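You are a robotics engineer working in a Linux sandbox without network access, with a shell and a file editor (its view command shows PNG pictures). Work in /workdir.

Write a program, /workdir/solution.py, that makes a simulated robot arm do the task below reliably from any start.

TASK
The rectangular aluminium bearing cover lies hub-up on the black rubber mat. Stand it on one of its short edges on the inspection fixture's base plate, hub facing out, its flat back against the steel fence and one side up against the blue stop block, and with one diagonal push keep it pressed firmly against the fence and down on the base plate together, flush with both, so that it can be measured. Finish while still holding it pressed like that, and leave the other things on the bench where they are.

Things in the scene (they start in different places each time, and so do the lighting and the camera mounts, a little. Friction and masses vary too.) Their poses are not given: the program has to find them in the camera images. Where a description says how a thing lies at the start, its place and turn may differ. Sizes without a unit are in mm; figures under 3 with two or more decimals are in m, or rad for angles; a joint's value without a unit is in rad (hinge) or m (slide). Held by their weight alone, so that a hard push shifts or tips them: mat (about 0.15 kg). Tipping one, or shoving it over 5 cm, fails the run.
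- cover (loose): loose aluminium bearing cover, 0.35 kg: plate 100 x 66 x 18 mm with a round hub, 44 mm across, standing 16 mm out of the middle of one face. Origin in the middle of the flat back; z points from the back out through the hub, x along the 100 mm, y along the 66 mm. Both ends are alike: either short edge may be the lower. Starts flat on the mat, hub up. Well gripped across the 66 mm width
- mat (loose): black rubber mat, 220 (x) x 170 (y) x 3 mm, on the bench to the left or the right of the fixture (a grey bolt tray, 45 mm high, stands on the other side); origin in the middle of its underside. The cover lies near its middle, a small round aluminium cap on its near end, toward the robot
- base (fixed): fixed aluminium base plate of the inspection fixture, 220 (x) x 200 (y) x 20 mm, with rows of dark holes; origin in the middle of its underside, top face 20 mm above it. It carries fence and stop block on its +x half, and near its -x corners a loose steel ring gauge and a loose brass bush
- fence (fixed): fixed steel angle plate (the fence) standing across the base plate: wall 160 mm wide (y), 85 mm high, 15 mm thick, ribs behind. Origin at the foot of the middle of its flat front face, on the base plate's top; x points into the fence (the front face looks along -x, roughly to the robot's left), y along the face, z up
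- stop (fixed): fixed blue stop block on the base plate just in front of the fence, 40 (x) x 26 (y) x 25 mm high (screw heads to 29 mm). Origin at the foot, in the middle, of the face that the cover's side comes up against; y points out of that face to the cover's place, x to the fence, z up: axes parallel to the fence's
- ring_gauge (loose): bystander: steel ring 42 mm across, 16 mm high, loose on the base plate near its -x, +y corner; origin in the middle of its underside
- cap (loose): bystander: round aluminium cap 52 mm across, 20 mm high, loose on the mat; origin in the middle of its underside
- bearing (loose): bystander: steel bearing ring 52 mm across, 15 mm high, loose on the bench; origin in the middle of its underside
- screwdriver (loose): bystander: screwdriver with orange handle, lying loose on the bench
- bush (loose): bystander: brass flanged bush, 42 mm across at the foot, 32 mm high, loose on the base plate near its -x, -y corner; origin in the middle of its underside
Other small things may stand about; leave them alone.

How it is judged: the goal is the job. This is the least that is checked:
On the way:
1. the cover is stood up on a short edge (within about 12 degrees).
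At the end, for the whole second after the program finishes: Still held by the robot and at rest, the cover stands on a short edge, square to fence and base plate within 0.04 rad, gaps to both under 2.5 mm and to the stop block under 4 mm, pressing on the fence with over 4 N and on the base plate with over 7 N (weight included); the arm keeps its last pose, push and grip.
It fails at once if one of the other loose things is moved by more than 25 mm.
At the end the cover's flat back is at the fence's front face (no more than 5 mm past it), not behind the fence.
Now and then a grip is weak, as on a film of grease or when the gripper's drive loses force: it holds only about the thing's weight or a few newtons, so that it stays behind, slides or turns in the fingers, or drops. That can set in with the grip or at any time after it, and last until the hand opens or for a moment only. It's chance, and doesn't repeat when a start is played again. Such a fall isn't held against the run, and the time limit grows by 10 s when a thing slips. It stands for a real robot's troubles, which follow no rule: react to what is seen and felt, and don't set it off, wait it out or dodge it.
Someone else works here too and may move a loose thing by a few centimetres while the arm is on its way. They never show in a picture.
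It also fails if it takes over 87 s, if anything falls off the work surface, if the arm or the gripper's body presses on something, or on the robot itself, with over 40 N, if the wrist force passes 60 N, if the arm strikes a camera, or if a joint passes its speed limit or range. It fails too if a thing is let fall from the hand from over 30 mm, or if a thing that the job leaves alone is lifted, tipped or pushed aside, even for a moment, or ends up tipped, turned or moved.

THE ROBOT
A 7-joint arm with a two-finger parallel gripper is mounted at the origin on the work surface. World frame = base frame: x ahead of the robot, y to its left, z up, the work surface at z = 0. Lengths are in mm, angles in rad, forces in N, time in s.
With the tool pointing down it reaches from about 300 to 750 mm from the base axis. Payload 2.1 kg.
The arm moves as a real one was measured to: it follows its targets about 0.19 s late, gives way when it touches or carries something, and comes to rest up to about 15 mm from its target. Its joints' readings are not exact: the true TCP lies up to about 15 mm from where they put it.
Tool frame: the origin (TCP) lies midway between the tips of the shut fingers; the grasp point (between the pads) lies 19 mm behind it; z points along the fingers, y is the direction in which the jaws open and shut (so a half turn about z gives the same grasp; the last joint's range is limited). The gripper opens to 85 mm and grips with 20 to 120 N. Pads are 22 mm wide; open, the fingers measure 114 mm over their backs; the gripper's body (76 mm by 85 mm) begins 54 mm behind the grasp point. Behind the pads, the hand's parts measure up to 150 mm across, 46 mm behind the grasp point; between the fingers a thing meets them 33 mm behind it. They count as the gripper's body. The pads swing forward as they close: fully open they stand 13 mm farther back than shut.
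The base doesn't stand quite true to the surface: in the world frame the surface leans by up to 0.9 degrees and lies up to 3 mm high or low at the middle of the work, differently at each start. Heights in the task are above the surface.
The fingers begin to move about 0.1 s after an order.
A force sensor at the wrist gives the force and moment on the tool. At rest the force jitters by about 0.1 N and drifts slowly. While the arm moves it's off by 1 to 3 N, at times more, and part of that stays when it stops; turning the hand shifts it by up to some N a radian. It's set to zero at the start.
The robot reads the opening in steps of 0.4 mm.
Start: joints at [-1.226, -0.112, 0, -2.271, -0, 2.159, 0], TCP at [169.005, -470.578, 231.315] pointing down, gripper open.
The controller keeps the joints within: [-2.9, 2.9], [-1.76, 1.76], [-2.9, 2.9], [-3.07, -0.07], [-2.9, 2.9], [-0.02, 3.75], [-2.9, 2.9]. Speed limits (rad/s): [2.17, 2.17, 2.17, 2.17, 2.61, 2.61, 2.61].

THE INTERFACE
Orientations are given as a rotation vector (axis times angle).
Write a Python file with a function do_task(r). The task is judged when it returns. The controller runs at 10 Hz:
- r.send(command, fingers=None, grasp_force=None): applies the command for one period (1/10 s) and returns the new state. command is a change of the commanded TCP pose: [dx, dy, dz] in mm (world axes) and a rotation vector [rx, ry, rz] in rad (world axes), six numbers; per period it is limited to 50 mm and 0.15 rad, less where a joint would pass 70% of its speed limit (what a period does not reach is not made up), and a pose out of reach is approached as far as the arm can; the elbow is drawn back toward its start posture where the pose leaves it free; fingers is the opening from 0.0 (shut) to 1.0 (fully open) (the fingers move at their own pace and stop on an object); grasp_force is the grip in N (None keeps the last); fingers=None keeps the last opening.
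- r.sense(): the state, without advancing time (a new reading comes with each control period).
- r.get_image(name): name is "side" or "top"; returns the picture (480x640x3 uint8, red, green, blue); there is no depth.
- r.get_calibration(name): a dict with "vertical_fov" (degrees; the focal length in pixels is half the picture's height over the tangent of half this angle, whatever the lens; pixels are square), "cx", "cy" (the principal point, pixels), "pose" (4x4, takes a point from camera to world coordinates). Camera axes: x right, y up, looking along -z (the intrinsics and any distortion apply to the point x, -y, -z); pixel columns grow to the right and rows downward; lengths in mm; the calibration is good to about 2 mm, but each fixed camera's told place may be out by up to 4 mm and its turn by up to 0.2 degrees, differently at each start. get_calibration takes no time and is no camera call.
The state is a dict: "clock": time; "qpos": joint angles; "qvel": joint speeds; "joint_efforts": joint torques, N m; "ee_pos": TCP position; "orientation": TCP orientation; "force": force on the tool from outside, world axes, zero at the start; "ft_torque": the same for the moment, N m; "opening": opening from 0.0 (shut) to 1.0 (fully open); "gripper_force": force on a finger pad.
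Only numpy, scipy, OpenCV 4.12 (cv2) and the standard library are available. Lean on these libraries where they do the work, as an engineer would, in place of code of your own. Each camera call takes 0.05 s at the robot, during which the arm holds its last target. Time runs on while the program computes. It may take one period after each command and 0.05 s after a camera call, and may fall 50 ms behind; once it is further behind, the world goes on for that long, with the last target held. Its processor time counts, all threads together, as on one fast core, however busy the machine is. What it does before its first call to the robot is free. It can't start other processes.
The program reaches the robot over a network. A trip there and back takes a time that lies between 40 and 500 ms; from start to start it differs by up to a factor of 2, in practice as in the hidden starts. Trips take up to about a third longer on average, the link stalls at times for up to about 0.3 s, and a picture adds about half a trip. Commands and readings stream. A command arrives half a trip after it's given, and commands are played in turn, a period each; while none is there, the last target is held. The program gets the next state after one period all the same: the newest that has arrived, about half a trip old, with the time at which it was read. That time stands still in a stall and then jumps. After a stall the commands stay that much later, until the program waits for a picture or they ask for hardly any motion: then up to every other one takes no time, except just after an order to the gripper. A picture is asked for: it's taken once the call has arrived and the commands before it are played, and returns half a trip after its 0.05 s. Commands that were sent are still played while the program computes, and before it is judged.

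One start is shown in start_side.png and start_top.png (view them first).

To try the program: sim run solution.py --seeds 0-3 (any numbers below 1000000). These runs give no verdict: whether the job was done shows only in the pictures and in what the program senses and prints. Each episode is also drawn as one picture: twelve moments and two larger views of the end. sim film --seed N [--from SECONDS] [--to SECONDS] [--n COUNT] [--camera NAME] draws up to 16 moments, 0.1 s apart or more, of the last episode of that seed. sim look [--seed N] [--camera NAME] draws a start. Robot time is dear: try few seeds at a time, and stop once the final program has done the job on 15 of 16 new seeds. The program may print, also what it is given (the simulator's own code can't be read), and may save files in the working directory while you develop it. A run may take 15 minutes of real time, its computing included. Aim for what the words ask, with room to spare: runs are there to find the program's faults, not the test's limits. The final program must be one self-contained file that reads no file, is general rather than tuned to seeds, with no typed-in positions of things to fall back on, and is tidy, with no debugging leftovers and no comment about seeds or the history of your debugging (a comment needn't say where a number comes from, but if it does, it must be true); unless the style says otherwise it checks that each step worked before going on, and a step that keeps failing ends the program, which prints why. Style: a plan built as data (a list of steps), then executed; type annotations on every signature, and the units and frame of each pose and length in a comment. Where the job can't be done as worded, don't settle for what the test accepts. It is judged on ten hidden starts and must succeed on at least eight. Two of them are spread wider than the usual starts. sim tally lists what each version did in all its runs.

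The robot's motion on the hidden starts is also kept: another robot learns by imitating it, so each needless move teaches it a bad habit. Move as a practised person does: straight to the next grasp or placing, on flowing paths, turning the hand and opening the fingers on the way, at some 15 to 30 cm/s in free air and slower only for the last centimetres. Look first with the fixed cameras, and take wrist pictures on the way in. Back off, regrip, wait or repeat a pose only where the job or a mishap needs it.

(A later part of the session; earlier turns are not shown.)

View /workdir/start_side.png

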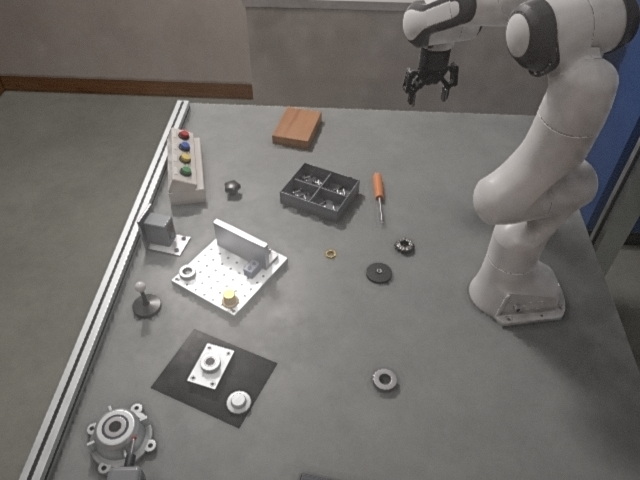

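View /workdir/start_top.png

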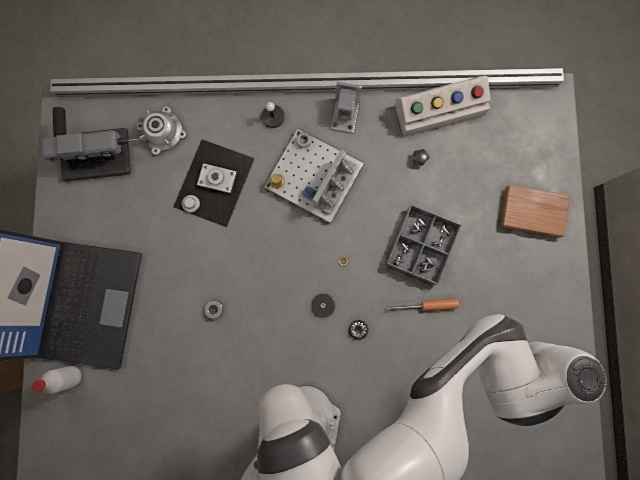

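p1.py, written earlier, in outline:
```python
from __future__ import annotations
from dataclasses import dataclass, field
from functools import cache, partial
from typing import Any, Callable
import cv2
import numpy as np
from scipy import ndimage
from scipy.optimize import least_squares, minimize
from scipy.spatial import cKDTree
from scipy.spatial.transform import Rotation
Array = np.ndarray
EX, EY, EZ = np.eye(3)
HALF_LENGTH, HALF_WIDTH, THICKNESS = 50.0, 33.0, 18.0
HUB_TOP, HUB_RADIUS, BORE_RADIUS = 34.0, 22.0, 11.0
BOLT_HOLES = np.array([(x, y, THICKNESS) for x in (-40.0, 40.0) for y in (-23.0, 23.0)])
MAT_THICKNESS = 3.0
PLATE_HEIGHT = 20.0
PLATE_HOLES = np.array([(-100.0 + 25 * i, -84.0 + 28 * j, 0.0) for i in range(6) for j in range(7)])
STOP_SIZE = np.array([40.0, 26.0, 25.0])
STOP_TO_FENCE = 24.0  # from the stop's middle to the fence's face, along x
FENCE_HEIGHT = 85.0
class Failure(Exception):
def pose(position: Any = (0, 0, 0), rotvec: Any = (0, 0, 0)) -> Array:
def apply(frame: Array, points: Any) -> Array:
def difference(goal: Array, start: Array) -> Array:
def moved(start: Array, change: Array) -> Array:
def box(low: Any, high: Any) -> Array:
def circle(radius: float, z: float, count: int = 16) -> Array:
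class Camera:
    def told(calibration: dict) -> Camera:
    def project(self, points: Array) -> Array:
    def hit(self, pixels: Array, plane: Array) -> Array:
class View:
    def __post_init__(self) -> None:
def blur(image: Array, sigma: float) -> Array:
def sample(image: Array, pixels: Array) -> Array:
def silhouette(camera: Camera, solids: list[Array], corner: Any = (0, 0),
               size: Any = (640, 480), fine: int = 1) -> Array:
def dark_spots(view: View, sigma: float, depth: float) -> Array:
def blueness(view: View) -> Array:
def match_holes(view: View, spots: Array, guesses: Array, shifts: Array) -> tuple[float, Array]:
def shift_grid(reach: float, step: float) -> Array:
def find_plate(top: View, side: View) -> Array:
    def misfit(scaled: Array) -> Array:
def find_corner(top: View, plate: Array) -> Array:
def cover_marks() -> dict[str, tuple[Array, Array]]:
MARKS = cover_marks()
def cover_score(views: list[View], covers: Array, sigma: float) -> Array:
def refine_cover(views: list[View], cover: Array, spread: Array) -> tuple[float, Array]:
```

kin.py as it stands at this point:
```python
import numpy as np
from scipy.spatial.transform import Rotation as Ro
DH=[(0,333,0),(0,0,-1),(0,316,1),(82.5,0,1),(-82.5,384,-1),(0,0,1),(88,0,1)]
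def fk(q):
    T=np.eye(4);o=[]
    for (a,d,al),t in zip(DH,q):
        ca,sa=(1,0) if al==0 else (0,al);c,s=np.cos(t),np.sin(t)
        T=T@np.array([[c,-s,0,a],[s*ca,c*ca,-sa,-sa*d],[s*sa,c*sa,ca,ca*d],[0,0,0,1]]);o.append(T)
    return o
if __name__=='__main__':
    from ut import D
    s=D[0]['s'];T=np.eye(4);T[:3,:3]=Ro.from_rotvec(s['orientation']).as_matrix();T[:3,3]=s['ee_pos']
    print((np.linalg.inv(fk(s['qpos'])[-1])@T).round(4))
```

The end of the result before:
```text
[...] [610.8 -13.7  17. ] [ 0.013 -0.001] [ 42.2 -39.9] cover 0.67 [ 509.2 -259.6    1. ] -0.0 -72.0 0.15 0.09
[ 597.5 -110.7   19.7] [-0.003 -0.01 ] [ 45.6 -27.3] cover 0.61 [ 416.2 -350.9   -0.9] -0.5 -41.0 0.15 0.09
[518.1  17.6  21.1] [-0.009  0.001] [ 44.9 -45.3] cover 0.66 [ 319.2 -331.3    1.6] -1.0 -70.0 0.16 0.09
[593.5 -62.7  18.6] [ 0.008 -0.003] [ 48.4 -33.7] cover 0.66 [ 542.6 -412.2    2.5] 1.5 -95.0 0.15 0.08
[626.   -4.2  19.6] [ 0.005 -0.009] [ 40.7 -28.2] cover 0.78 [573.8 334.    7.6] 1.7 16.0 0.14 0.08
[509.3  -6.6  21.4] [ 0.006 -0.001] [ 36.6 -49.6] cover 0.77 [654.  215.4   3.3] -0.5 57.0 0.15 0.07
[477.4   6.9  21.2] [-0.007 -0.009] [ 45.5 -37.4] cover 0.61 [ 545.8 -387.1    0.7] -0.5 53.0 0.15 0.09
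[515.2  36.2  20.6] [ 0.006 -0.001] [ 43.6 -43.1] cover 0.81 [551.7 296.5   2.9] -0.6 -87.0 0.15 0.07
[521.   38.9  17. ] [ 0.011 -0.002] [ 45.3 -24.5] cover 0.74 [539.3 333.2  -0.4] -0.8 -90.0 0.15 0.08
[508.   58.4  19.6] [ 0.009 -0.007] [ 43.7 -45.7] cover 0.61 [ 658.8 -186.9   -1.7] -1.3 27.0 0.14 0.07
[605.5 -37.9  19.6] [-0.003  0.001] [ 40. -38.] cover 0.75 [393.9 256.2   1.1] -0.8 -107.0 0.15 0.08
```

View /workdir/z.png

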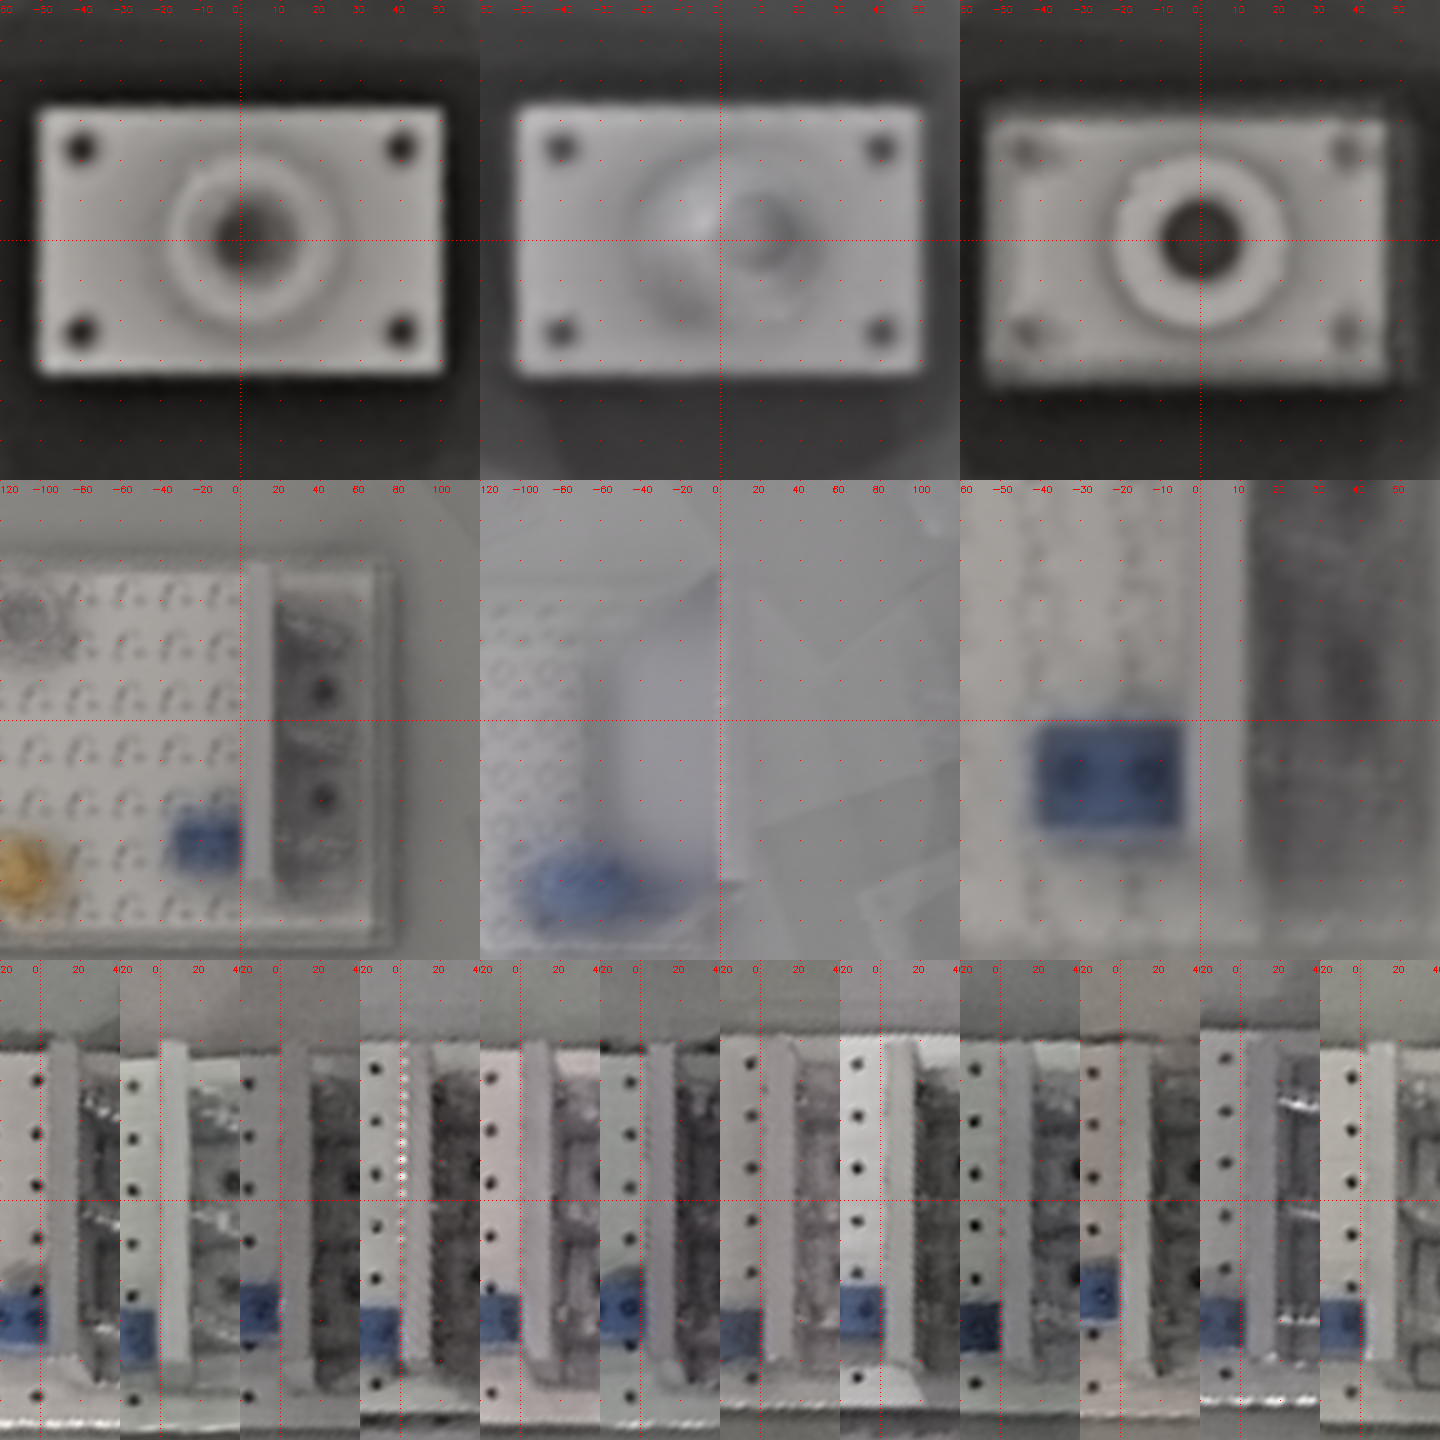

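```bash
cd /workdir; cat p1.py > probe2.py; cat >> probe2.py <<'E'
import pickle,time
def ori(v): return pose(v[:3],(Rotation.from_euler('ZYX',v[3:])*Rotation.from_rotvec(np.pi*EX)).as_rotvec())
def unori(T): return np.r_[T[:3,3],(Rotation.from_matrix(T[:3,:3])*Rotation.from_rotvec(np.pi*EX)).as_euler('ZYX')]
def do_task(r):
    L={'log':[],'pics':[]}
    s=r.sense();cmd=pose(s['ee_pos'],s['orientation'])
    def pics():
        d={n:r.get_image(n) for n in('top','side')};d['s']=r.sense();d['i']=len(L['log']);L['pics'].append(d);return d
    for n in('top','side'):L['c'+n]=r.get_calibration(n)
    d=pics();V=[View(Camera.told(L['c'+n]),d[n]) for n in('top','side')]
    P=find_plate(*V);C=find_corner(V[0],P);_,cv=find_lying_cover(V,P@pose((0,0,-17)))
    def go(ws,hold=10,f=None):
        nonlocal cmd
        pts=[unori(cmd)];pts[0][3]+=2*np.pi*round((ws[0][3]-pts[0][3])/2/np.pi)
        for w in ws:
            a=pts[-1];n=int(np.ceil(max(np.linalg.norm(w[:3]-a[:3])/25,np.linalg.norm(w[3:]-a[3:])/.09,1)))
            pts+=list(np.linspace(a,w,n+1)[1:])
        pts=np.array([pts[0]]*3+pts+[pts[-1]]*(3+hold));k=np.hanning(9)[1:-1]
        for p in ndimage.convolve1d(pts,k/k.sum(),axis=0,mode='nearest'):
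            T=ori(p);s=r.send(difference(T,cmd),f);cmd=T;L['log'].append((T,s))
    hf=np.arctan2(C[1,0],C[0,0]);h=np.arctan2(cv[1,0],cv[0,0]);h-=np.pi*round((h-hf)/np.pi)
    a=np.radians(45);g=np.r_[cv[:3,3]+(0,0,10),h,a,0];g[:3]-=ori(g)[:3,2]*70
    m=g.copy();m[2]=200;m[:2]=.8*g[:2]+.2*cmd[:2,3]
    go([m,g]);pics()
    p=np.r_[apply(C,(-35,50,110)),hf,-np.pi/2+a,0];u=g.copy();u[2]=200;w=p.copy();w[2]=220
    go([u,w,p],f=.78);pics()
    for dz in (5,-5):
        p[2]+=dz;go([p],6)
    pickle.dump(L,open('data/m_%d.pkl'%time.time_ns(),'wb'))
E
for s in 1 5 7 8; do sim run probe2.py --seeds $s; done
cat > a2.py <<'E'
from p1 import *
import pickle,glob
np.set_printoptions(precision=2,suppress=True,linewidth=220)
M=[pickle.load(open(f,'rb')) for f in sorted(glob.glob('data/m_*.pkl'))]
if __name__=='__main__':
  for T,s in M[0]['log'][::2]:
    print('%.2f'%s['clock'],T[:3,3].round(),difference(pose(s['ee_pos'],s['orientation']),T)*[1,1,1,100,100,100],s['force'],s['ft_torque'],s['qpos'],round(s['opening'],2))
  rows=[]
  for L in M:
    row=[]
    for d in L['pics'][1:]:
        s=d['s'];print(s['clock'],difference(pose(s['ee_pos'],s['orientation']),L['log'][d['i']-1][0])*[1,1,1,100,100,100],s['force'],s['ft_torque'],s['qpos'])
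        for n in('top','side'):
            c=Camera.told(L['c'+n]);T=pose(s['ee_pos'],s['orientation']);p=c.project(apply(T,(0,0,-40)))
            row.append(cv2.resize(cv2.getRectSubPix(d[n],(160,160),tuple(p)),None,fx=3,fy=3,interpolation=cv2.INTER_CUBIC))
    rows.append(np.hstack(row))
  cv2.imwrite('z.png',np.vstack(rows)[...,::-1])
E
python3 a2.py
```

View /workdir/z.png

```text
seed 1: ran (15.77 s, 0.25 s of it while the program computed)
  peaks (forces smoothed over 0.04 s; joint_speed as a share of its limit): {'wrist_N': 1.41, 'joint_speed': 0.59}
seed 1 drawn, picture: /workdir/pics/film_13_1.png
1 run
seed 5: ran (17.41 s, 0.25 s of it while the program computed)
  peaks (forces smoothed over 0.04 s; joint_speed as a share of its limit): {'wrist_N': 1.25, 'joint_speed': 0.69}
seed 5 drawn, picture: /workdir/pics/film_14_5.png
1 run
seed 7: ran (16.96 s, 0.24 s of it while the program computed)
  peaks (forces smoothed over 0.04 s; joint_speed as a share of its limit): {'wrist_N': 1.67, 'joint_speed': 0.44}
seed 7 drawn, picture: /workdir/pics/film_15_7.png
1 run
seed 8: ran (17.22 s, 0.21 s of it while the program computed)
  peaks (forces smoothed over 0.04 s; joint_speed as a share of its limit): {'wrist_N': 1.74, 'joint_speed': 0.42}
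seed 8 drawn, picture: /workdir/pics/film_16_8.png
1 run
1.14 [ 169. -470.  231.] [-0.03  0.01 -0.02  0.01  0.   -0.01] [-0.18 -0.02 -0.1 ] [-0.   -0.   -0.01] [-1.23 -0.11  0.   -2.27  0.    2.16  0.  ] 1.0
1.27 [ 173. -468.  231.] [-4.33 -2.01  0.49 -1.13 -0.41  0.05] [-0.07 -0.08  0.32] [ 0.01 -0.    0.01] [-1.23 -0.11 -0.   -2.27  0.    2.16  0.  ] 1.0
1.54 [ 195. -458.  228.] [-26.21 -12.03   2.86  -6.81  -2.43   0.31] [0.08 0.14 0.09] [-0.  0.  0.] [-1.23 -0.11 -0.   -2.27  0.    2.16 -0.  ] 1.0
1.69 [ 234. -440.  224.] [-65.64 -30.17   7.19 -17.07  -6.06   0.77] [-0.21  0.01  0.07] [0.   0.02 0.  ] [-1.23 -0.11 -0.   -2.27 -0.    2.16  0.  ] 1.0
1.93 [ 278. -420.  219.] [-103.01  -43.51    9.37  -26.49   -9.24    1.74] [-0.67 -0.15  0.25] [-0.05  0.11  0.01] [-1.22 -0.11  0.01 -2.27  0.    2.14  0.01] 1.0
2.13 [ 322. -400.  214.] [-118.74  -45.56   12.05  -30.57   -9.87    2.45] [-1.79  1.32 -0.13] [-0.16  0.    0.02] [-1.19 -0.06  0.04 -2.2   0.    2.04  0.08] 1.0
2.34 [ 366. -380.  210.] [-117.43  -44.39   13.85  -31.45   -9.96    2.76] [-0.05  0.66  0.46] [-0.35 -0.17  0.01] [-1.14  0.04  0.08 -2.08  0.03  1.91  0.16] 1.0
2.52 [ 409. -360.  204.] [-120.22  -46.15   14.39  -32.52  -10.29    2.84] [-0.26  0.76  0.77] [-0.56 -0.24 -0.01] [-1.09  0.15  0.11 -1.95  0.05  1.78  0.23] 1.0
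2.75 [ 447. -342.  190.] [-109.24  -41.46   22.38  -28.16   -8.82    2.47] [-0.03 -0.61  0.84] [-0.78 -0.3   0.01] [-1.04  0.3   0.14 -1.77  0.1   1.63  0.3 ] 1.0
2.92 [ 473. -330.  160.] [-99.73 -37.19  48.71 -21.83  -6.69   2.03] [-0.46 -0.72 -0.58] [-0.92 -0.34  0.01] [-1.01  0.42  0.15 -1.62  0.14  1.52  0.36] 1.0
3.14 [ 494. -321.  120.] [-73.26 -26.68  77.72 -10.9   -3.01   1.47] [ 0.34 -0.35 -0.02] [-1.04 -0.42 -0.03] [-0.96  0.6   0.17 -1.4   0.18  1.38  0.44] 1.0
3.35 [ 512. -312.   84.] [-56.66 -22.83  87.16  -5.19  -1.03   1.31] [-0.24 -1.07 -1.01] [-1.14 -0.46 -0.03] [-0.92  0.74  0.19 -1.25  0.21  1.33  0.49] 1.0
3.49 [ 522. -308.   64.] [-51.89 -20.48  82.4   -3.12   0.07   1.64] [ 0.29 -0.77 -1.7 ] [-1.22 -0.48 -0.01] [-0.89  0.82  0.19 -1.19  0.21  1.33  0.51] 1.0
3.74 [ 524. -307.   61.] [-32.73  -9.59  41.48  -1.5    1.23   2.24] [ 0.98 -0.07 -1.02] [-1.23 -0.49  0.03] [-0.86  0.94  0.19 -1.11  0.22  1.36  0.53] 1.0
3.93 [ 524. -307.   61.] [-18.35  -1.97  12.19  -1.24   1.54   2.51] [-0.6   0.16 -2.96] [-1.27 -0.51 -0.01] [-0.83  1.01  0.19 -1.06  0.22  1.38  0.54] 1.0
4.14 [ 524. -307.   61.] [-10.61   0.78  -2.72  -1.13   1.61   2.55] [ 0.57  0.36 -1.34] [-1.26 -0.53 -0.  ] [-0.82  1.06  0.19 -1.01  0.22  1.38  0.55] 1.0
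4.34 [ 524. -307.   61.] [-8.01 -1.62 -3.3  -1.59  1.12  2.25] [ 0.01 -0.38 -0.98] [-1.24 -0.47  0.05] [-0.82  1.07  0.19 -0.99  0.22  1.38  0.55] 1.0
4.53 [ 524. -307.   61.] [-6.86 -2.88 -2.08 -1.91  0.83  2.12] [ 0.08 -0.23 -1.04] [-1.23 -0.47  0.01] [-0.82  1.07  0.19 -0.99  0.22  1.38  0.55] 1.0
4.71 [ 524. -307.   61.] [-6.75 -2.9  -2.01 -1.91  0.8   2.12] [ 0.06 -0.52 -1.07] [-1.24 -0.47  0.01] [-0.82  1.07  0.19 -0.99  0.22  1.38  0.55] 1.0
5.94 [ 524. -307.   61.] [-6.76 -2.94 -2.85 -1.93  0.81  2.12] [-0.07 -0.12 -0.9 ] [-1.23 -0.47  0.02] [-0.82  1.07  0.19 -0.99  0.22  1.38  0.55] 1.0
6.12 [ 524. -307.   74.] [ -6.78  -2.94 -15.33  -1.92   0.81   2.11] [ 0.19 -0.18 -1.13] [-1.24 -0.48  0.01] [-0.82  1.07  0.19 -0.99  0.22  1.38  0.55] 0.99
6.32 [ 524. -307.  108.] [ -6.81  -2.98 -49.35  -1.93   0.82   2.11] [-0.1  -0.31 -1.21] [-1.22 -0.48  0.02] [-0.82  1.07  0.19 -0.99  0.22  1.38  0.55] 0.78
6.53 [ 525. -306.  153.] [ -5.65  -4.26 -92.93  -1.84   0.65   1.97] [ 0.13 -0.4  -1.33] [-1.25 -0.45  0.03] [-0.82  1.07  0.19 -0.98  0.22  1.38  0.55] 0.78
6.73 [ 527. -298.  187.] [  -4.52  -13.13 -113.43    2.24    1.56    2.65] [-0.2  -1.17 -1.7 ] [-1.32 -0.5   0.01] [-0.82  1.06  0.19 -0.97  0.22  1.36  0.56] 0.78
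6.93 [ 535. -276.  201.] [ -9.89 -35.14 -87.41  13.61   5.04   5.81] [-1.25 -0.08 -1.58] [-1.26 -0.47  0.01] [-0.82  1.01  0.2  -0.95  0.23  1.3   0.58] 0.78
7.12 [ 545. -247.  204.] [-15.09 -65.09 -46.37  26.95   7.78   9.3 ] [ 0.39 -0.04  0.17] [-1.29 -0.54 -0.04] [-0.82  0.95  0.2  -0.94  0.24  1.26  0.61] 0.78
7.33 [ 555. -217.  206.] [-15.55 -87.27 -17.12  37.05   8.28  11.45] [-0.64 -1.82  0.02] [-1.17 -0.32  0.05] [-0.81  0.83  0.21 -1.06  0.24  1.33  0.64] 0.78
7.52 [ 565. -187.  208.] [ -7.47 -93.8   -9.37  42.83   6.79  12.34] [-0.2  -1.41 -0.06] [-1.03 -0.27  0.02] [-0.77  0.67  0.21 -1.27  0.24  1.52  0.69] 0.78
7.72 [ 575. -157.  211.] [ -2.98 -83.5   -7.1   45.2    5.58  12.6 ] [ 0.49 -0.34  0.22] [-0.72 -0.21 -0.01] [-0.7   0.5   0.21 -1.52  0.22  1.74  0.79] 0.78
7.93 [ 586. -127.  213.] [ -8.11 -74.94  -7.64  44.16   5.05  12.24] [-0.26 -0.76  0.64] [-0.4  -0.12  0.  ] [-0.6   0.35  0.21 -1.73  0.14  1.94  0.94] 0.78
8.14 [596. -97. 215.] [-16.15 -73.97  -8.59  44.53   4.42  12.04] [-0.28 -0.29  0.61] [-0.15 -0.08  0.01] [-0.51  0.25  0.21 -1.87  0.01  2.07  1.14] 0.78
8.33 [606. -67. 217.] [-22.6  -76.52  -9.79  45.73   3.55  11.94] [-1.   -0.4   0.34] [ 0.15 -0.07 -0.01] [-0.41  0.21  0.21 -1.94 -0.15  2.14  1.36] 0.78
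8.51 [615. -40. 214.] [-25.24 -76.24  -5.4   46.05   1.59  12.1 ] [ 0.15 -0.06 -0.03] [ 0.42 -0.1  -0.01] [-0.31  0.2   0.21 -1.96 -0.32  2.14  1.59] 0.78
8.71 [620. -25. 192.] [-26.27 -58.68  19.71  38.12  -0.73  11.03] [-0.54  0.17  0.04] [ 0.76 -0.07 -0.03] [-0.19  0.21  0.21 -1.95 -0.5   2.09  1.84] 0.78
8.94 [621. -22. 155.] [-23.1  -28.07  60.11  21.55  -0.41   6.84] [-1.33  1.07  0.24] [ 1.02 -0.12 -0.03] [-0.04  0.28  0.19 -1.87 -0.66  1.93  2.06] 0.78
9.13 [621. -22. 131.] [-14.65  -5.16  75.02  10.26  -0.01   3.76] [-0.51  1.88  1.84] [ 1.19 -0.18 -0.  ] [ 0.07  0.38  0.16 -1.78 -0.73  1.82  2.17] 0.78
9.26 [621. -22. 127.] [-9.8   3.87 62.27  6.17  0.2   2.51] [0.32 2.05 1.53] [ 1.27 -0.22 -0.02] [ 0.12  0.44  0.14 -1.74 -0.76  1.8   2.22] 0.78
9.53 [621. -22. 127.] [-10.32   2.37  13.47   2.19   2.25  -0.2 ] [-0.8   1.05 -0.46] [ 1.38 -0.28 -0.04] [ 0.17  0.54  0.08 -1.71 -0.77  1.81  2.28] 0.78
9.72 [621. -22. 127.] [-9.13 -1.15 -3.04  1.38  2.46 -0.44] [-0.09  0.58 -0.13] [ 1.37 -0.29 -0.02] [ 0.2   0.57  0.05 -1.71 -0.77  1.83  2.29] 0.78
9.90 [621. -22. 127.] [-6.66 -2.45 -3.38  0.45  1.89 -0.03] [-0.44  0.63  0.45] [ 1.32 -0.27 -0.02] [ 0.22  0.58  0.02 -1.7  -0.77  1.84  2.29] 0.78
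10.12 [621. -22. 127.] [-4.15 -2.75 -0.86 -0.56  1.09  0.4 ] [-0.21  0.73  0.59] [ 1.35 -0.24 -0.01] [ 0.24  0.58 -0.   -1.7  -0.77  1.85  2.29] 0.78
10.32 [621. -22. 127.] [-3.58 -2.76 -0.14 -0.81  0.6   0.14] [-0.06  0.64  0.59] [ 1.35 -0.25 -0.03] [ 0.26  0.58 -0.03 -1.7  -0.76  1.85  2.29] 0.78
11.54 [621. -22. 127.] [-2.89 -2.43  1.01 -1.08 -0.43 -0.75] [-0.29  0.91  0.52] [ 1.35 -0.25 -0.02] [ 0.31  0.58 -0.08 -1.7  -0.73  1.86  2.29] 0.78
11.74 [621. -22. 129.] [-2.89 -2.41 -0.71 -1.07 -0.43 -0.75] [-0.03  0.81  0.56] [ 1.35 -0.24 -0.02] [ 0.31  0.58 -0.09 -1.7  -0.73  1.87  2.29] 0.78
11.92 [621. -22. 131.] [-2.77 -2.54 -3.09 -0.96 -0.43 -0.8 ] [-0.42  0.81  0.51] [ 1.35 -0.24 -0.03] [ 0.32  0.58 -0.09 -1.7  -0.72  1.87  2.29] 0.78
12.15 [621. -22. 132.] [-2.77 -2.45 -3.35 -1.   -0.38 -0.81] [-0.29  0.84  0.42] [ 1.35 -0.24 -0.02] [ 0.33  0.58 -0.11 -1.7  -0.72  1.87  2.28] 0.78
12.34 [621. -22. 132.] [-2.83 -2.43 -2.58 -1.08 -0.3  -0.8 ] [-0.18  0.6   0.47] [ 1.34 -0.25 -0.04] [ 0.35  0.58 -0.12 -1.7  -0.71  1.87  2.28] 0.78
12.47 [621. -22. 132.] [-2.87 -2.5  -2.11 -1.12 -0.25 -0.8 ] [-0.28  0.83  0.81] [ 1.34 -0.24 -0.04] [ 0.35  0.58 -0.13 -1.7  -0.71  1.87  2.28] 0.78
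12.73 [621. -22. 132.] [-2.73 -2.49 -1.15 -1.13 -0.25 -0.82] [-0.44  0.75  0.91] [ 1.34 -0.24 -0.03] [ 0.37  0.58 -0.15 -1.7  -0.7   1.88  2.27] 0.78
12.95 [621. -22. 132.] [-2.57 -2.41 -0.33 -1.1  -0.28 -0.83] [-0.4   1.01  1.02] [ 1.34 -0.25 -0.03] [ 0.38  0.58 -0.16 -1.7  -0.69  1.88  2.27] 0.78
13.14 [621. -22. 130.] [-2.42 -2.3   1.89 -1.06 -0.31 -0.84] [-0.31  0.94  0.92] [ 1.33 -0.23 -0.03] [ 0.39  0.58 -0.17 -1.7  -0.68  1.88  2.26] 0.78
13.32 [621. -22. 128.] [-2.29 -2.18  4.72 -1.03 -0.34 -0.85] [-0.29  1.    0.74] [ 1.35 -0.25 -0.03] [ 0.39  0.58 -0.18 -1.7  -0.68  1.88  2.26] 0.78
13.48 [621. -22. 127.] [-2.15 -2.05  5.78 -0.98 -0.38 -0.86] [-0.35  0.67  0.75] [ 1.32 -0.24 -0.03] [ 0.4   0.58 -0.19 -1.7  -0.68  1.88  2.26] 0.78
13.72 [621. -22. 127.] [-1.94 -1.93  4.13 -0.92 -0.42 -0.87] [-0.64  0.7   0.48] [ 1.35 -0.25 -0.03] [ 0.41  0.58 -0.2  -1.7  -0.67  1.89  2.26] 0.78
13.89 [621. -22. 127.] [-1.94 -1.97  1.96 -0.95 -0.38 -0.87] [-0.15  0.7   0.28] [ 1.34 -0.25 -0.02] [ 0.41  0.59 -0.2  -1.7  -0.67  1.89  2.26] 0.78
14.14 [621. -22. 127.] [-1.91 -2.01  0.96 -0.99 -0.35 -0.88] [-0.5   0.88  0.56] [ 1.34 -0.24 -0.02] [ 0.42  0.59 -0.21 -1.7  -0.66  1.9   2.26] 0.78
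5.7167 [-6.77 -2.93 -1.99 -1.93  0.81  2.12] [ 0.04 -0.12 -1.01] [-1.22 -0.47  0.02] [-0.82  1.07  0.19 -0.99  0.22  1.38  0.55]
11.3417 [-2.9  -2.42  1.18 -1.07 -0.43 -0.75] [-0.33  0.74  0.39] [ 1.33 -0.24 -0.02] [ 0.31  0.58 -0.08 -1.7  -0.73  1.86  2.29]
7.375 [ -2.2  -12.53   3.3   -0.28   0.19   0.24] [-0.02 -1.01  0.15] [-0.4   1.13 -0.06] [-1.14 -1.16  1.94 -2.3   2.32  2.69  1.99]
13.0083 [ -6.96 -11.69   6.09   0.38   0.95  -1.18] [ 0.88  0.39 -0.9 ] [ 1.24 -0.73  0.03] [-2.24 -1.27  1.91 -1.26  0.41  1.58  1.84]
6.4167 [-3.5   4.31  0.14 -0.1   0.51  1.01] [-0.41 -0.75 -0.14] [-1.07  0.71 -0.01] [-1.13  0.82  0.25 -1.5   0.61  1.96  0.93]
12.3667 [-0.97 -3.35 -3.92 -1.87  0.02 -0.32] [ 0.15 -0.34 -0.25] [ 1.23 -0.71 -0.  ] [ 0.15  0.4   0.14 -1.96 -0.61  1.71  2.63]
7.375 [-6.56 -5.57 -1.77 -1.01  0.33  2.02] [-0.16  0.31 -0.76] [-1.3  -0.13  0.  ] [-0.18  0.51  0.37 -2.09  0.95  2.38  0.89]
12.8083 [-1.62 -3.29  1.53 -1.06  0.11  0.16] [-0.25  1.17  0.48] [ 1.36 -0.36  0.01] [ 0.39  0.4  -0.04 -1.97 -0.67  1.82  2.46]
```

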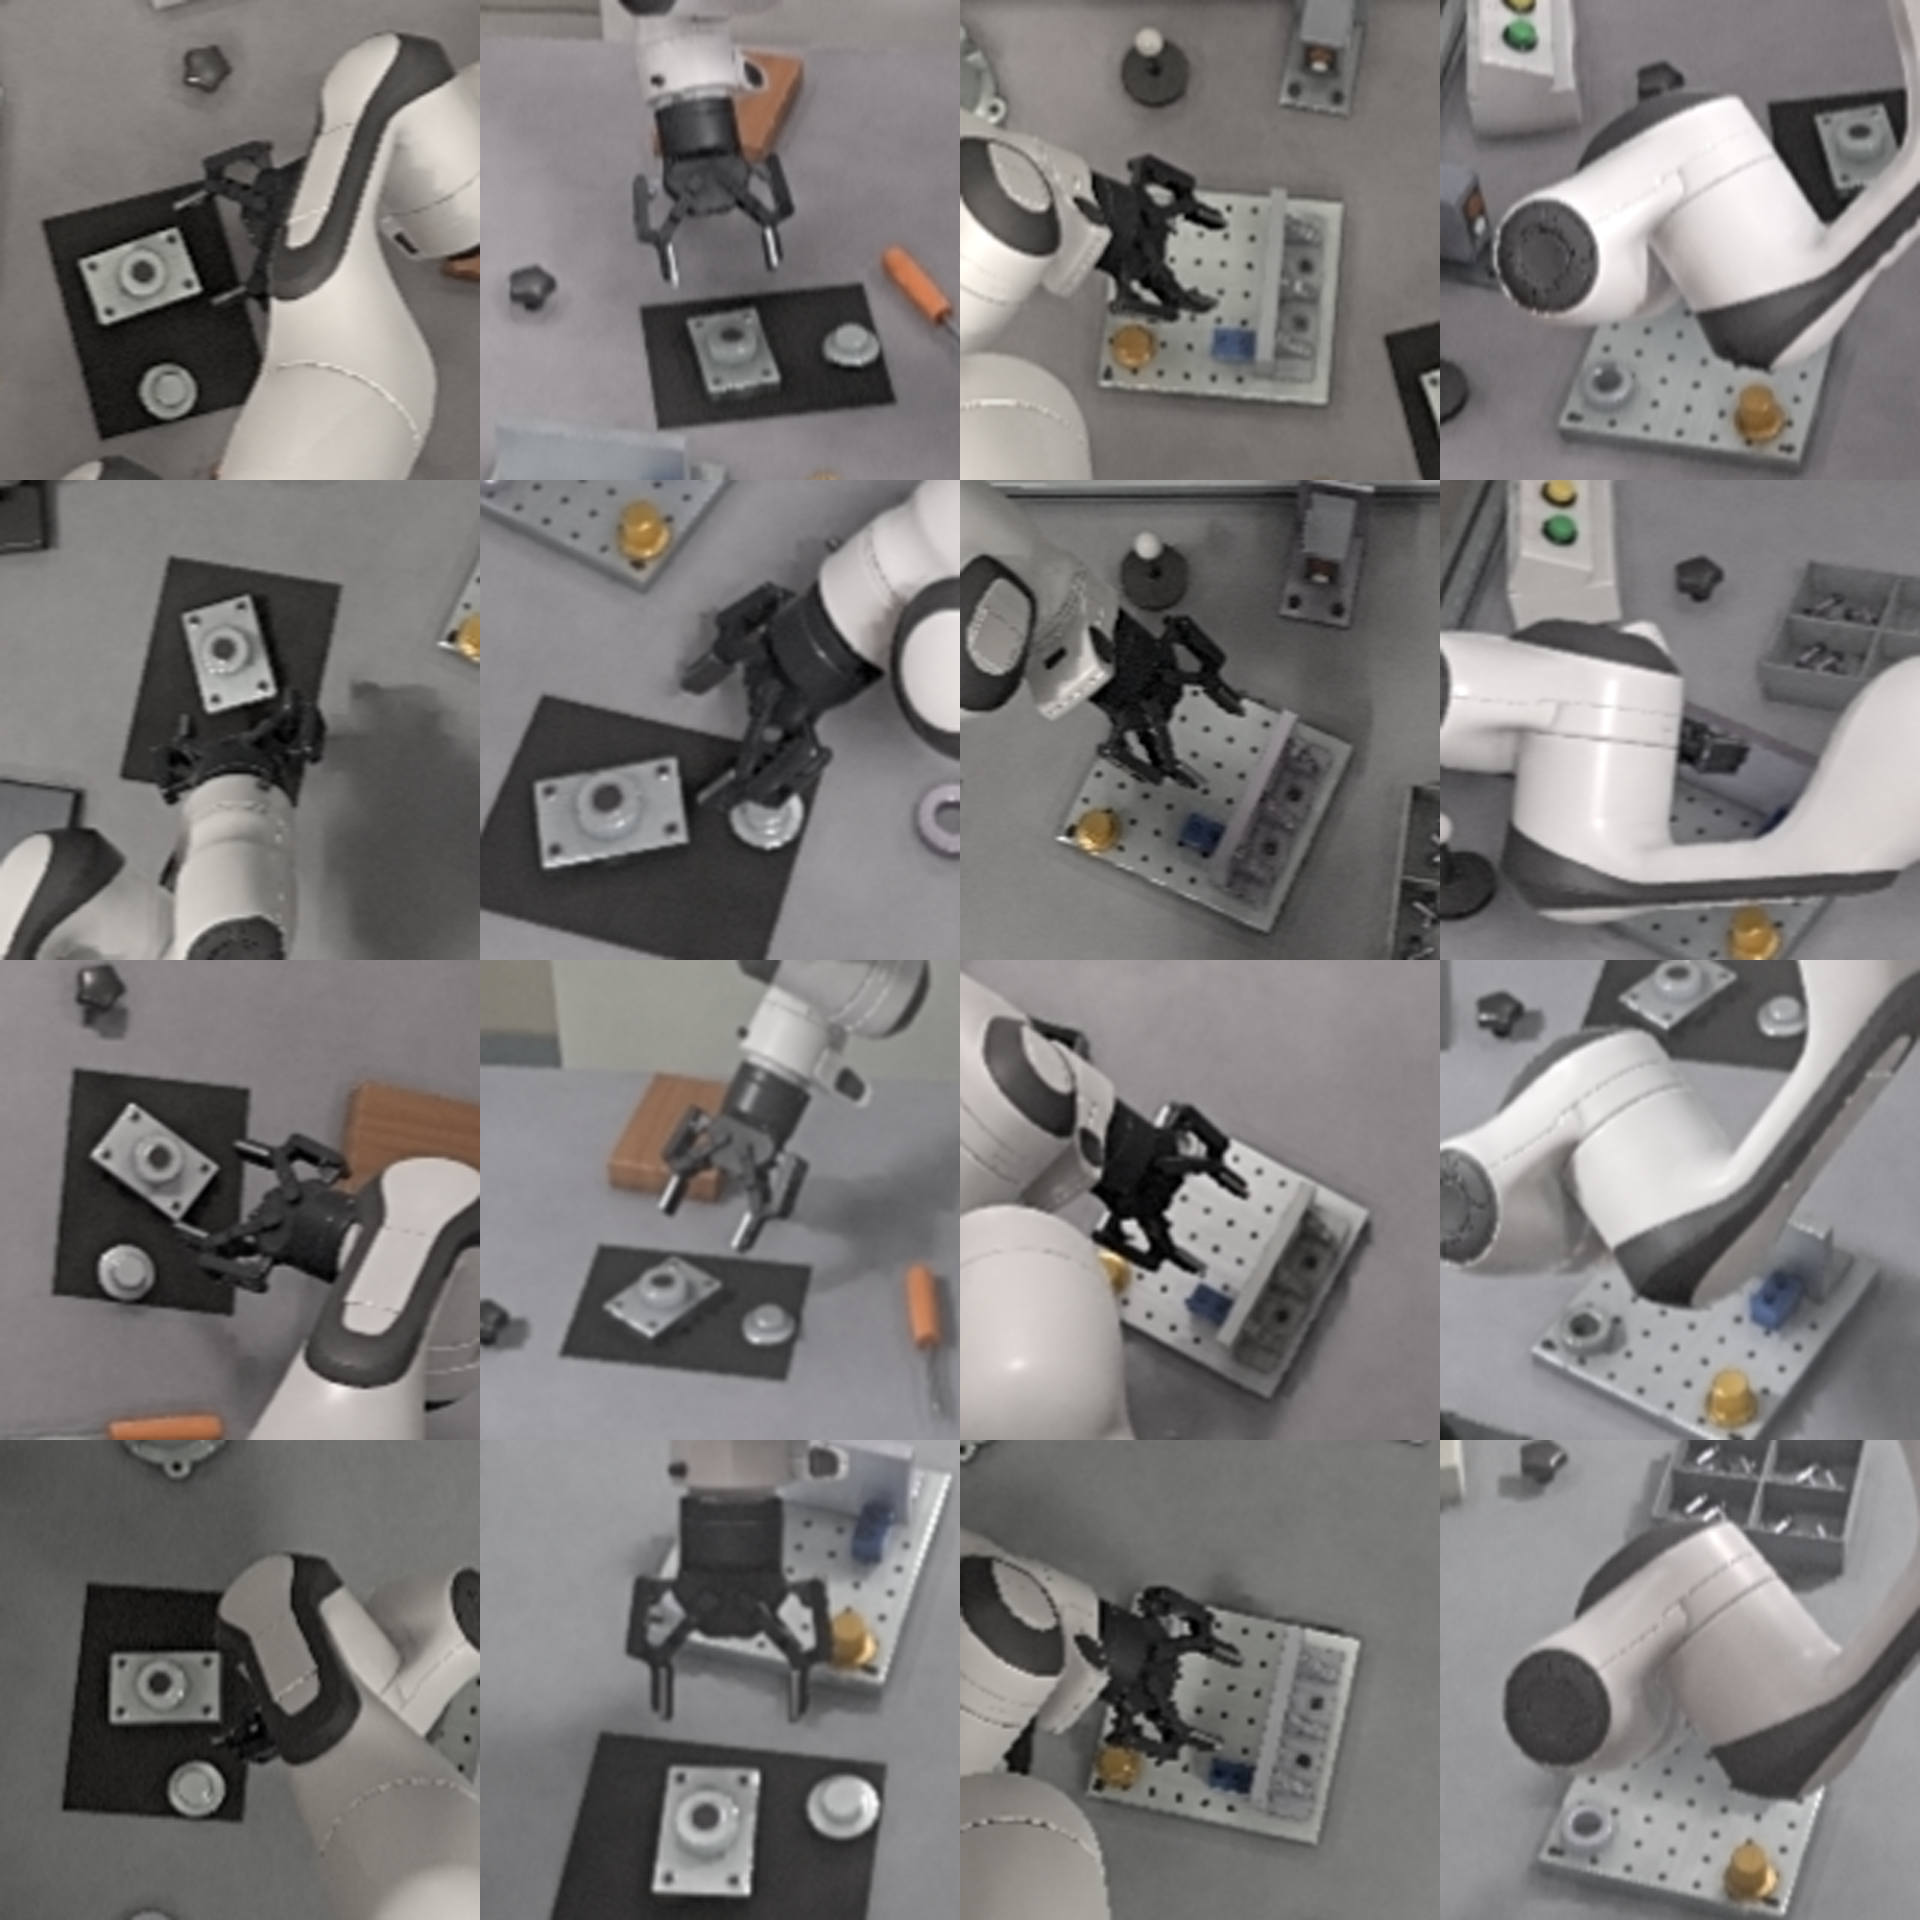

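```bash
cd /workdir; cat > a3.py <<'E'
from a2 import *
from kin import fk
Q0=np.array([-1.226,-.112,0,-2.271,0,2.159,0])
def tcp(q):
    o=fk(q);p=o[-1][:3,3]+280.4*o[-1][:3,2]
    return np.array([np.r_[np.cross(T[:3,2],p-T[:3,3])/1000,T[:3,2]] for T in o]).T
A=[];b=[]
for L in M:
    S=[s for _,s in L['log']]
    for i in range(5,len(S)-6,6):
        s,e=S[i],S[i+6];dt=e['clock']-s['clock']
        if dt>.75:continue
        q=S[i+3]['qpos'];n=np.linalg.svd(tcp(q))[2][-1];n*=np.sign(n[0])
        A.append(np.r_[n*(Q0-q),n[0]]);b.append(n@(e['qpos']-s['qpos'])/dt)
        print(q,n,round(b[-1],3),round(n@(Q0-q),2),np.abs(e['qpos']-s['qpos']).max().round(2)) if L is M[0] or L is M[1] else 0
A=np.array(A);b=np.array(b);x=np.linalg.lstsq(A,b)[0];print(x,(A@x-b).std(),b.std())
E
python3 a3.py
```

```text
[-1.22 -0.11  0.01 -2.27  0.    2.14  0.01] [ 0.71  0.   -0.7  -0.   -0.09  0.    0.07] 0.012 0.0 0.19
[-1.09  0.15  0.11 -1.95  0.05  1.78  0.23] [ 0.69 -0.01 -0.72  0.    0.09 -0.   -0.08] 0.05 -0.0 0.46
[-0.96  0.6   0.17 -1.4   0.18  1.38  0.44] [ 0.55 -0.05 -0.74  0.01  0.31 -0.05 -0.22] 0.04 0.0 0.46
[-0.86  0.94  0.19 -1.11  0.22  1.36  0.53] [ 0.44 -0.06 -0.72  0.02  0.47 -0.07 -0.25] 0.015 -0.01 0.27
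[-0.82  1.07  0.19 -0.99  0.22  1.38  0.55] [ 0.39 -0.06 -0.71  0.02  0.53 -0.07 -0.24] 0.0 -0.02 0.04
[-0.82  1.07  0.19 -0.98  0.22  1.38  0.55] [ 0.39 -0.06 -0.71  0.02  0.53 -0.07 -0.24] 0.004 -0.02 0.05
[-0.82  0.95  0.2  -0.94  0.24  1.26  0.61] [ 0.39 -0.06 -0.74  0.02  0.49 -0.07 -0.23] -0.021 -0.02 0.26
[-0.7   0.5   0.21 -1.52  0.22  1.74  0.79] [ 0.57 -0.06 -0.72  0.01  0.32 -0.05 -0.2 ] 0.002 -0.06 0.68
[-0.41  0.21  0.21 -1.94 -0.15  2.14  1.36] [ 0.67 -0.03 -0.71 -0.01  0.18  0.02 -0.12] 0.069 -0.19 0.71
[-0.04  0.28  0.19 -1.87 -0.66  1.93  2.06] [ 0.65 -0.04 -0.72 -0.02  0.19  0.1  -0.11] 0.186 -0.23 0.47
[ 0.17  0.54  0.08 -1.71 -0.77  1.81  2.28] [ 0.59 -0.03 -0.7  -0.03  0.31  0.19 -0.16] 0.197 -0.06 0.19
[ 0.31  0.58 -0.09 -1.7  -0.73  1.87  2.29] [ 0.58  0.02 -0.69 -0.03  0.34  0.19 -0.17] 0.04 -0.24 0.02
[ 0.35  0.58 -0.12 -1.7  -0.71  1.87  2.28] [ 0.58  0.03 -0.69 -0.03  0.34  0.18 -0.18] 0.101 -0.3 0.04
[ 0.38  0.58 -0.16 -1.7  -0.69  1.88  2.27] [ 0.58  0.04 -0.69 -0.03  0.35  0.18 -0.18] 0.08 -0.35 0.03
[ 0.4   0.58 -0.19 -1.7  -0.68  1.88  2.26] [ 0.58  0.05 -0.69 -0.03  0.35  0.18 -0.19] 0.062 -0.38 0.02
[-1.22 -0.11  0.01 -2.28 -0.    2.15  0.05] [ 0.71  0.   -0.7   0.   -0.09 -0.    0.07] 0.003 0.0 0.24
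[-1.13 -0.25  0.12 -2.42  0.13  2.02  0.49] [ 0.7   0.02 -0.68 -0.   -0.18  0.02  0.15] 0.069 -0.04 0.46
[-0.99 -0.41  0.18 -2.6   0.4   1.99  0.88] [ 0.68  0.04 -0.65 -0.02 -0.25  0.1   0.21] 0.162 -0.11 0.39
[-0.71 -0.62  0.27 -2.83  0.82  2.15  1.29] [ 0.63  0.09 -0.6  -0.04 -0.33  0.26  0.24] 0.123 -0.18 0.52
[-0.4  -0.69  0.61 -2.94  1.47  2.58  1.59] [ 0.61  0.26 -0.56 -0.02 -0.23  0.44  0.06] -0.137 0.04 0.86
[-0.73 -0.48  1.38 -2.62  2.35  2.97  1.33] [ 0.08  0.38 -0.18  0.13  0.44  0.27 -0.73] 0.313 0.11 0.87
[-1.23 -0.74  1.97 -2.33  2.44  2.89  1.55] [ 0.29 -0.39 -0.22 -0.12 -0.36 -0.27  0.7 ] 0.608 0.18 0.36
[-1.2  -1.02  1.99 -2.28  2.36  2.78  1.85] [ 0.29 -0.5  -0.23 -0.12 -0.23 -0.36  0.65] 0.488 -0.43 0.22
[-1.11 -1.17  1.89 -2.32  2.25  2.68  2.05] [ 0.25 -0.6  -0.2  -0.12 -0.1  -0.45  0.56] 0.214 -0.98 0.2
[-1.   -1.04  1.67 -2.37  1.86  2.66  2.23] [ 0.1  -0.7  -0.2  -0.07  0.14 -0.6   0.27] -0.076 -0.91 0.63
[-1.25 -0.77  1.5  -2.26  1.13  2.26  2.26] [ 0.08  0.62  0.12 -0.06 -0.53  0.5   0.24] 0.298 0.23 0.65
[-1.81 -0.71  1.78 -1.81  0.66  1.84  2.16] [ 0.16 -0.54 -0.42  0.06  0.55 -0.3  -0.32] -0.16 0.74 0.49
[-2.18 -0.98  1.91 -1.35  0.4   1.53  1.93] [ 0.18 -0.45 -0.57  0.04  0.56 -0.16 -0.31] 0.131 1.11 0.3
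[-2.24 -1.22  1.92 -1.26  0.35  1.57  1.85] [ 0.16 -0.44 -0.56  0.04  0.59 -0.14 -0.31] 0.116 0.98 0.14
[-2.24 -1.27  1.91 -1.26  0.41  1.58  1.84] [ 0.15 -0.44 -0.55  0.04  0.6  -0.16 -0.3 ] 0.014 0.86 0.01
[-2.24 -1.27  1.89 -1.26  0.42  1.58  1.83] [ 0.15 -0.44 -0.55  0.04  0.6  -0.17 -0.3 ] 0.028 0.83 0.01
[-2.24 -1.28  1.88 -1.26  0.43  1.58  1.83] [ 0.14 -0.45 -0.55  0.04  0.6  -0.17 -0.3 ] 0.024 0.8 0.01
[-2.23 -1.29  1.88 -1.26  0.44  1.58  1.83] [ 0.14 -0.45 -0.55  0.04  0.6  -0.17 -0.3 ] 0.019 0.77 0.01
[ 0.05  0.53  0.62  5.47  0.19  0.78 -0.05  0.05] 0.07321653325144259 0.12661065073897795
```

```bash
cd /workdir; cat > a3.py <<'E'
from a2 import *
from kin import fk
Q0=np.array([-1.226,-.112,0,-2.271,0,2.159,0])
def tcp(q):
    o=fk(q);T=o[-1]@pose((0,0,280.4));p=T[:3,3]
    Z=np.array([t[:3,2] for t in o]);P=np.array([t[:3,3] for t in o])
    return T,np.c_[np.cross(Z,p-P)/1000,Z].T
def sim(L,w,h=Q0):
    q=Q0.copy();out=[]
    for T,_ in L['log']:
        for k in range(2):
            A,J=tcp(q);e=difference(T,A);e[:3]/=1000;Ji=J.T@np.linalg.inv(J@J.T+1e-5*np.eye(6))
            q=q+Ji@e+(k==0)*(np.eye(7)-Ji@J)@(w*(h-q))
        out.append(q)
    return np.array(out)
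def res(x):
    r=[]
    for L in M:
        a=sim(L,x[:7],Q0+np.r_[x[7],np.zeros(6)]);b=np.array([s['qpos'] for _,s in L['log']]);r.append((a[:-6]-b[6:])[::3].ravel())
    return np.concatenate(r)
for w in ([.02]*7,[0]+[.02]*6,[0]+[.05]*6,[0]+[.01]*6):print(w,res(np.r_[w,0]).std())
f=least_squares(res,np.r_[0,[.02]*6,0],loss='soft_l1',f_scale=.05,max_nfev=12,diff_step=None);print(f.x*100,f.fun.std())
for L in M:
    a=sim(L,f.x[:7],Q0+np.r_[f.x[7],np.zeros(6)])
    for d in L['pics'][1:]:print(a[d['i']-1],d['s']['qpos'])
E
python3 a3.py
```

```text
[0.02, 0.02, 0.02, 0.02, 0.02, 0.02, 0.02] 0.15972542029436299
[0, 0.02, 0.02, 0.02, 0.02, 0.02, 0.02] 1.226861651337096
[0, 0.05, 0.05, 0.05, 0.05, 0.05, 0.05] 0.14416462362152854
[0, 0.01, 0.01, 0.01, 0.01, 0.01, 0.01] 0.6753035461839876
[-0.59  4.03  4.15  1.44  4.27  4.27 -0.53 -0.46] 0.0330666918656944
[-0.82  1.08  0.2  -0.96  0.24  1.37  0.56] [-0.82  1.07  0.19 -0.99  0.22  1.38  0.55]
[ 0.3   0.58 -0.08 -1.69 -0.73  1.87  2.28] [ 0.31  0.58 -0.08 -1.7  -0.73  1.86  2.29]
[-1.15 -1.16  1.95 -2.27  2.31  2.72  2.02] [-1.14 -1.16  1.94 -2.3   2.32  2.69  1.99]
[-2.24 -1.29  1.9  -1.22  0.42  1.57  1.86] [-2.24 -1.27  1.91 -1.26  0.41  1.58  1.84]
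[-1.15  0.84  0.26 -1.48  0.6   1.96  0.94] [-1.13  0.82  0.25 -1.5   0.61  1.96  0.93]
[ 0.08  0.4   0.21 -1.96 -0.62  1.7   2.63] [ 0.15  0.4   0.14 -1.96 -0.61  1.71  2.63]
[-0.19  0.52  0.39 -2.08  0.96  2.4   0.89] [-0.18  0.51  0.37 -2.09  0.95  2.38  0.89]
[ 0.4   0.4  -0.05 -1.96 -0.66  1.83  2.46] [ 0.39  0.4  -0.04 -1.97 -0.67  1.82  2.46]
```

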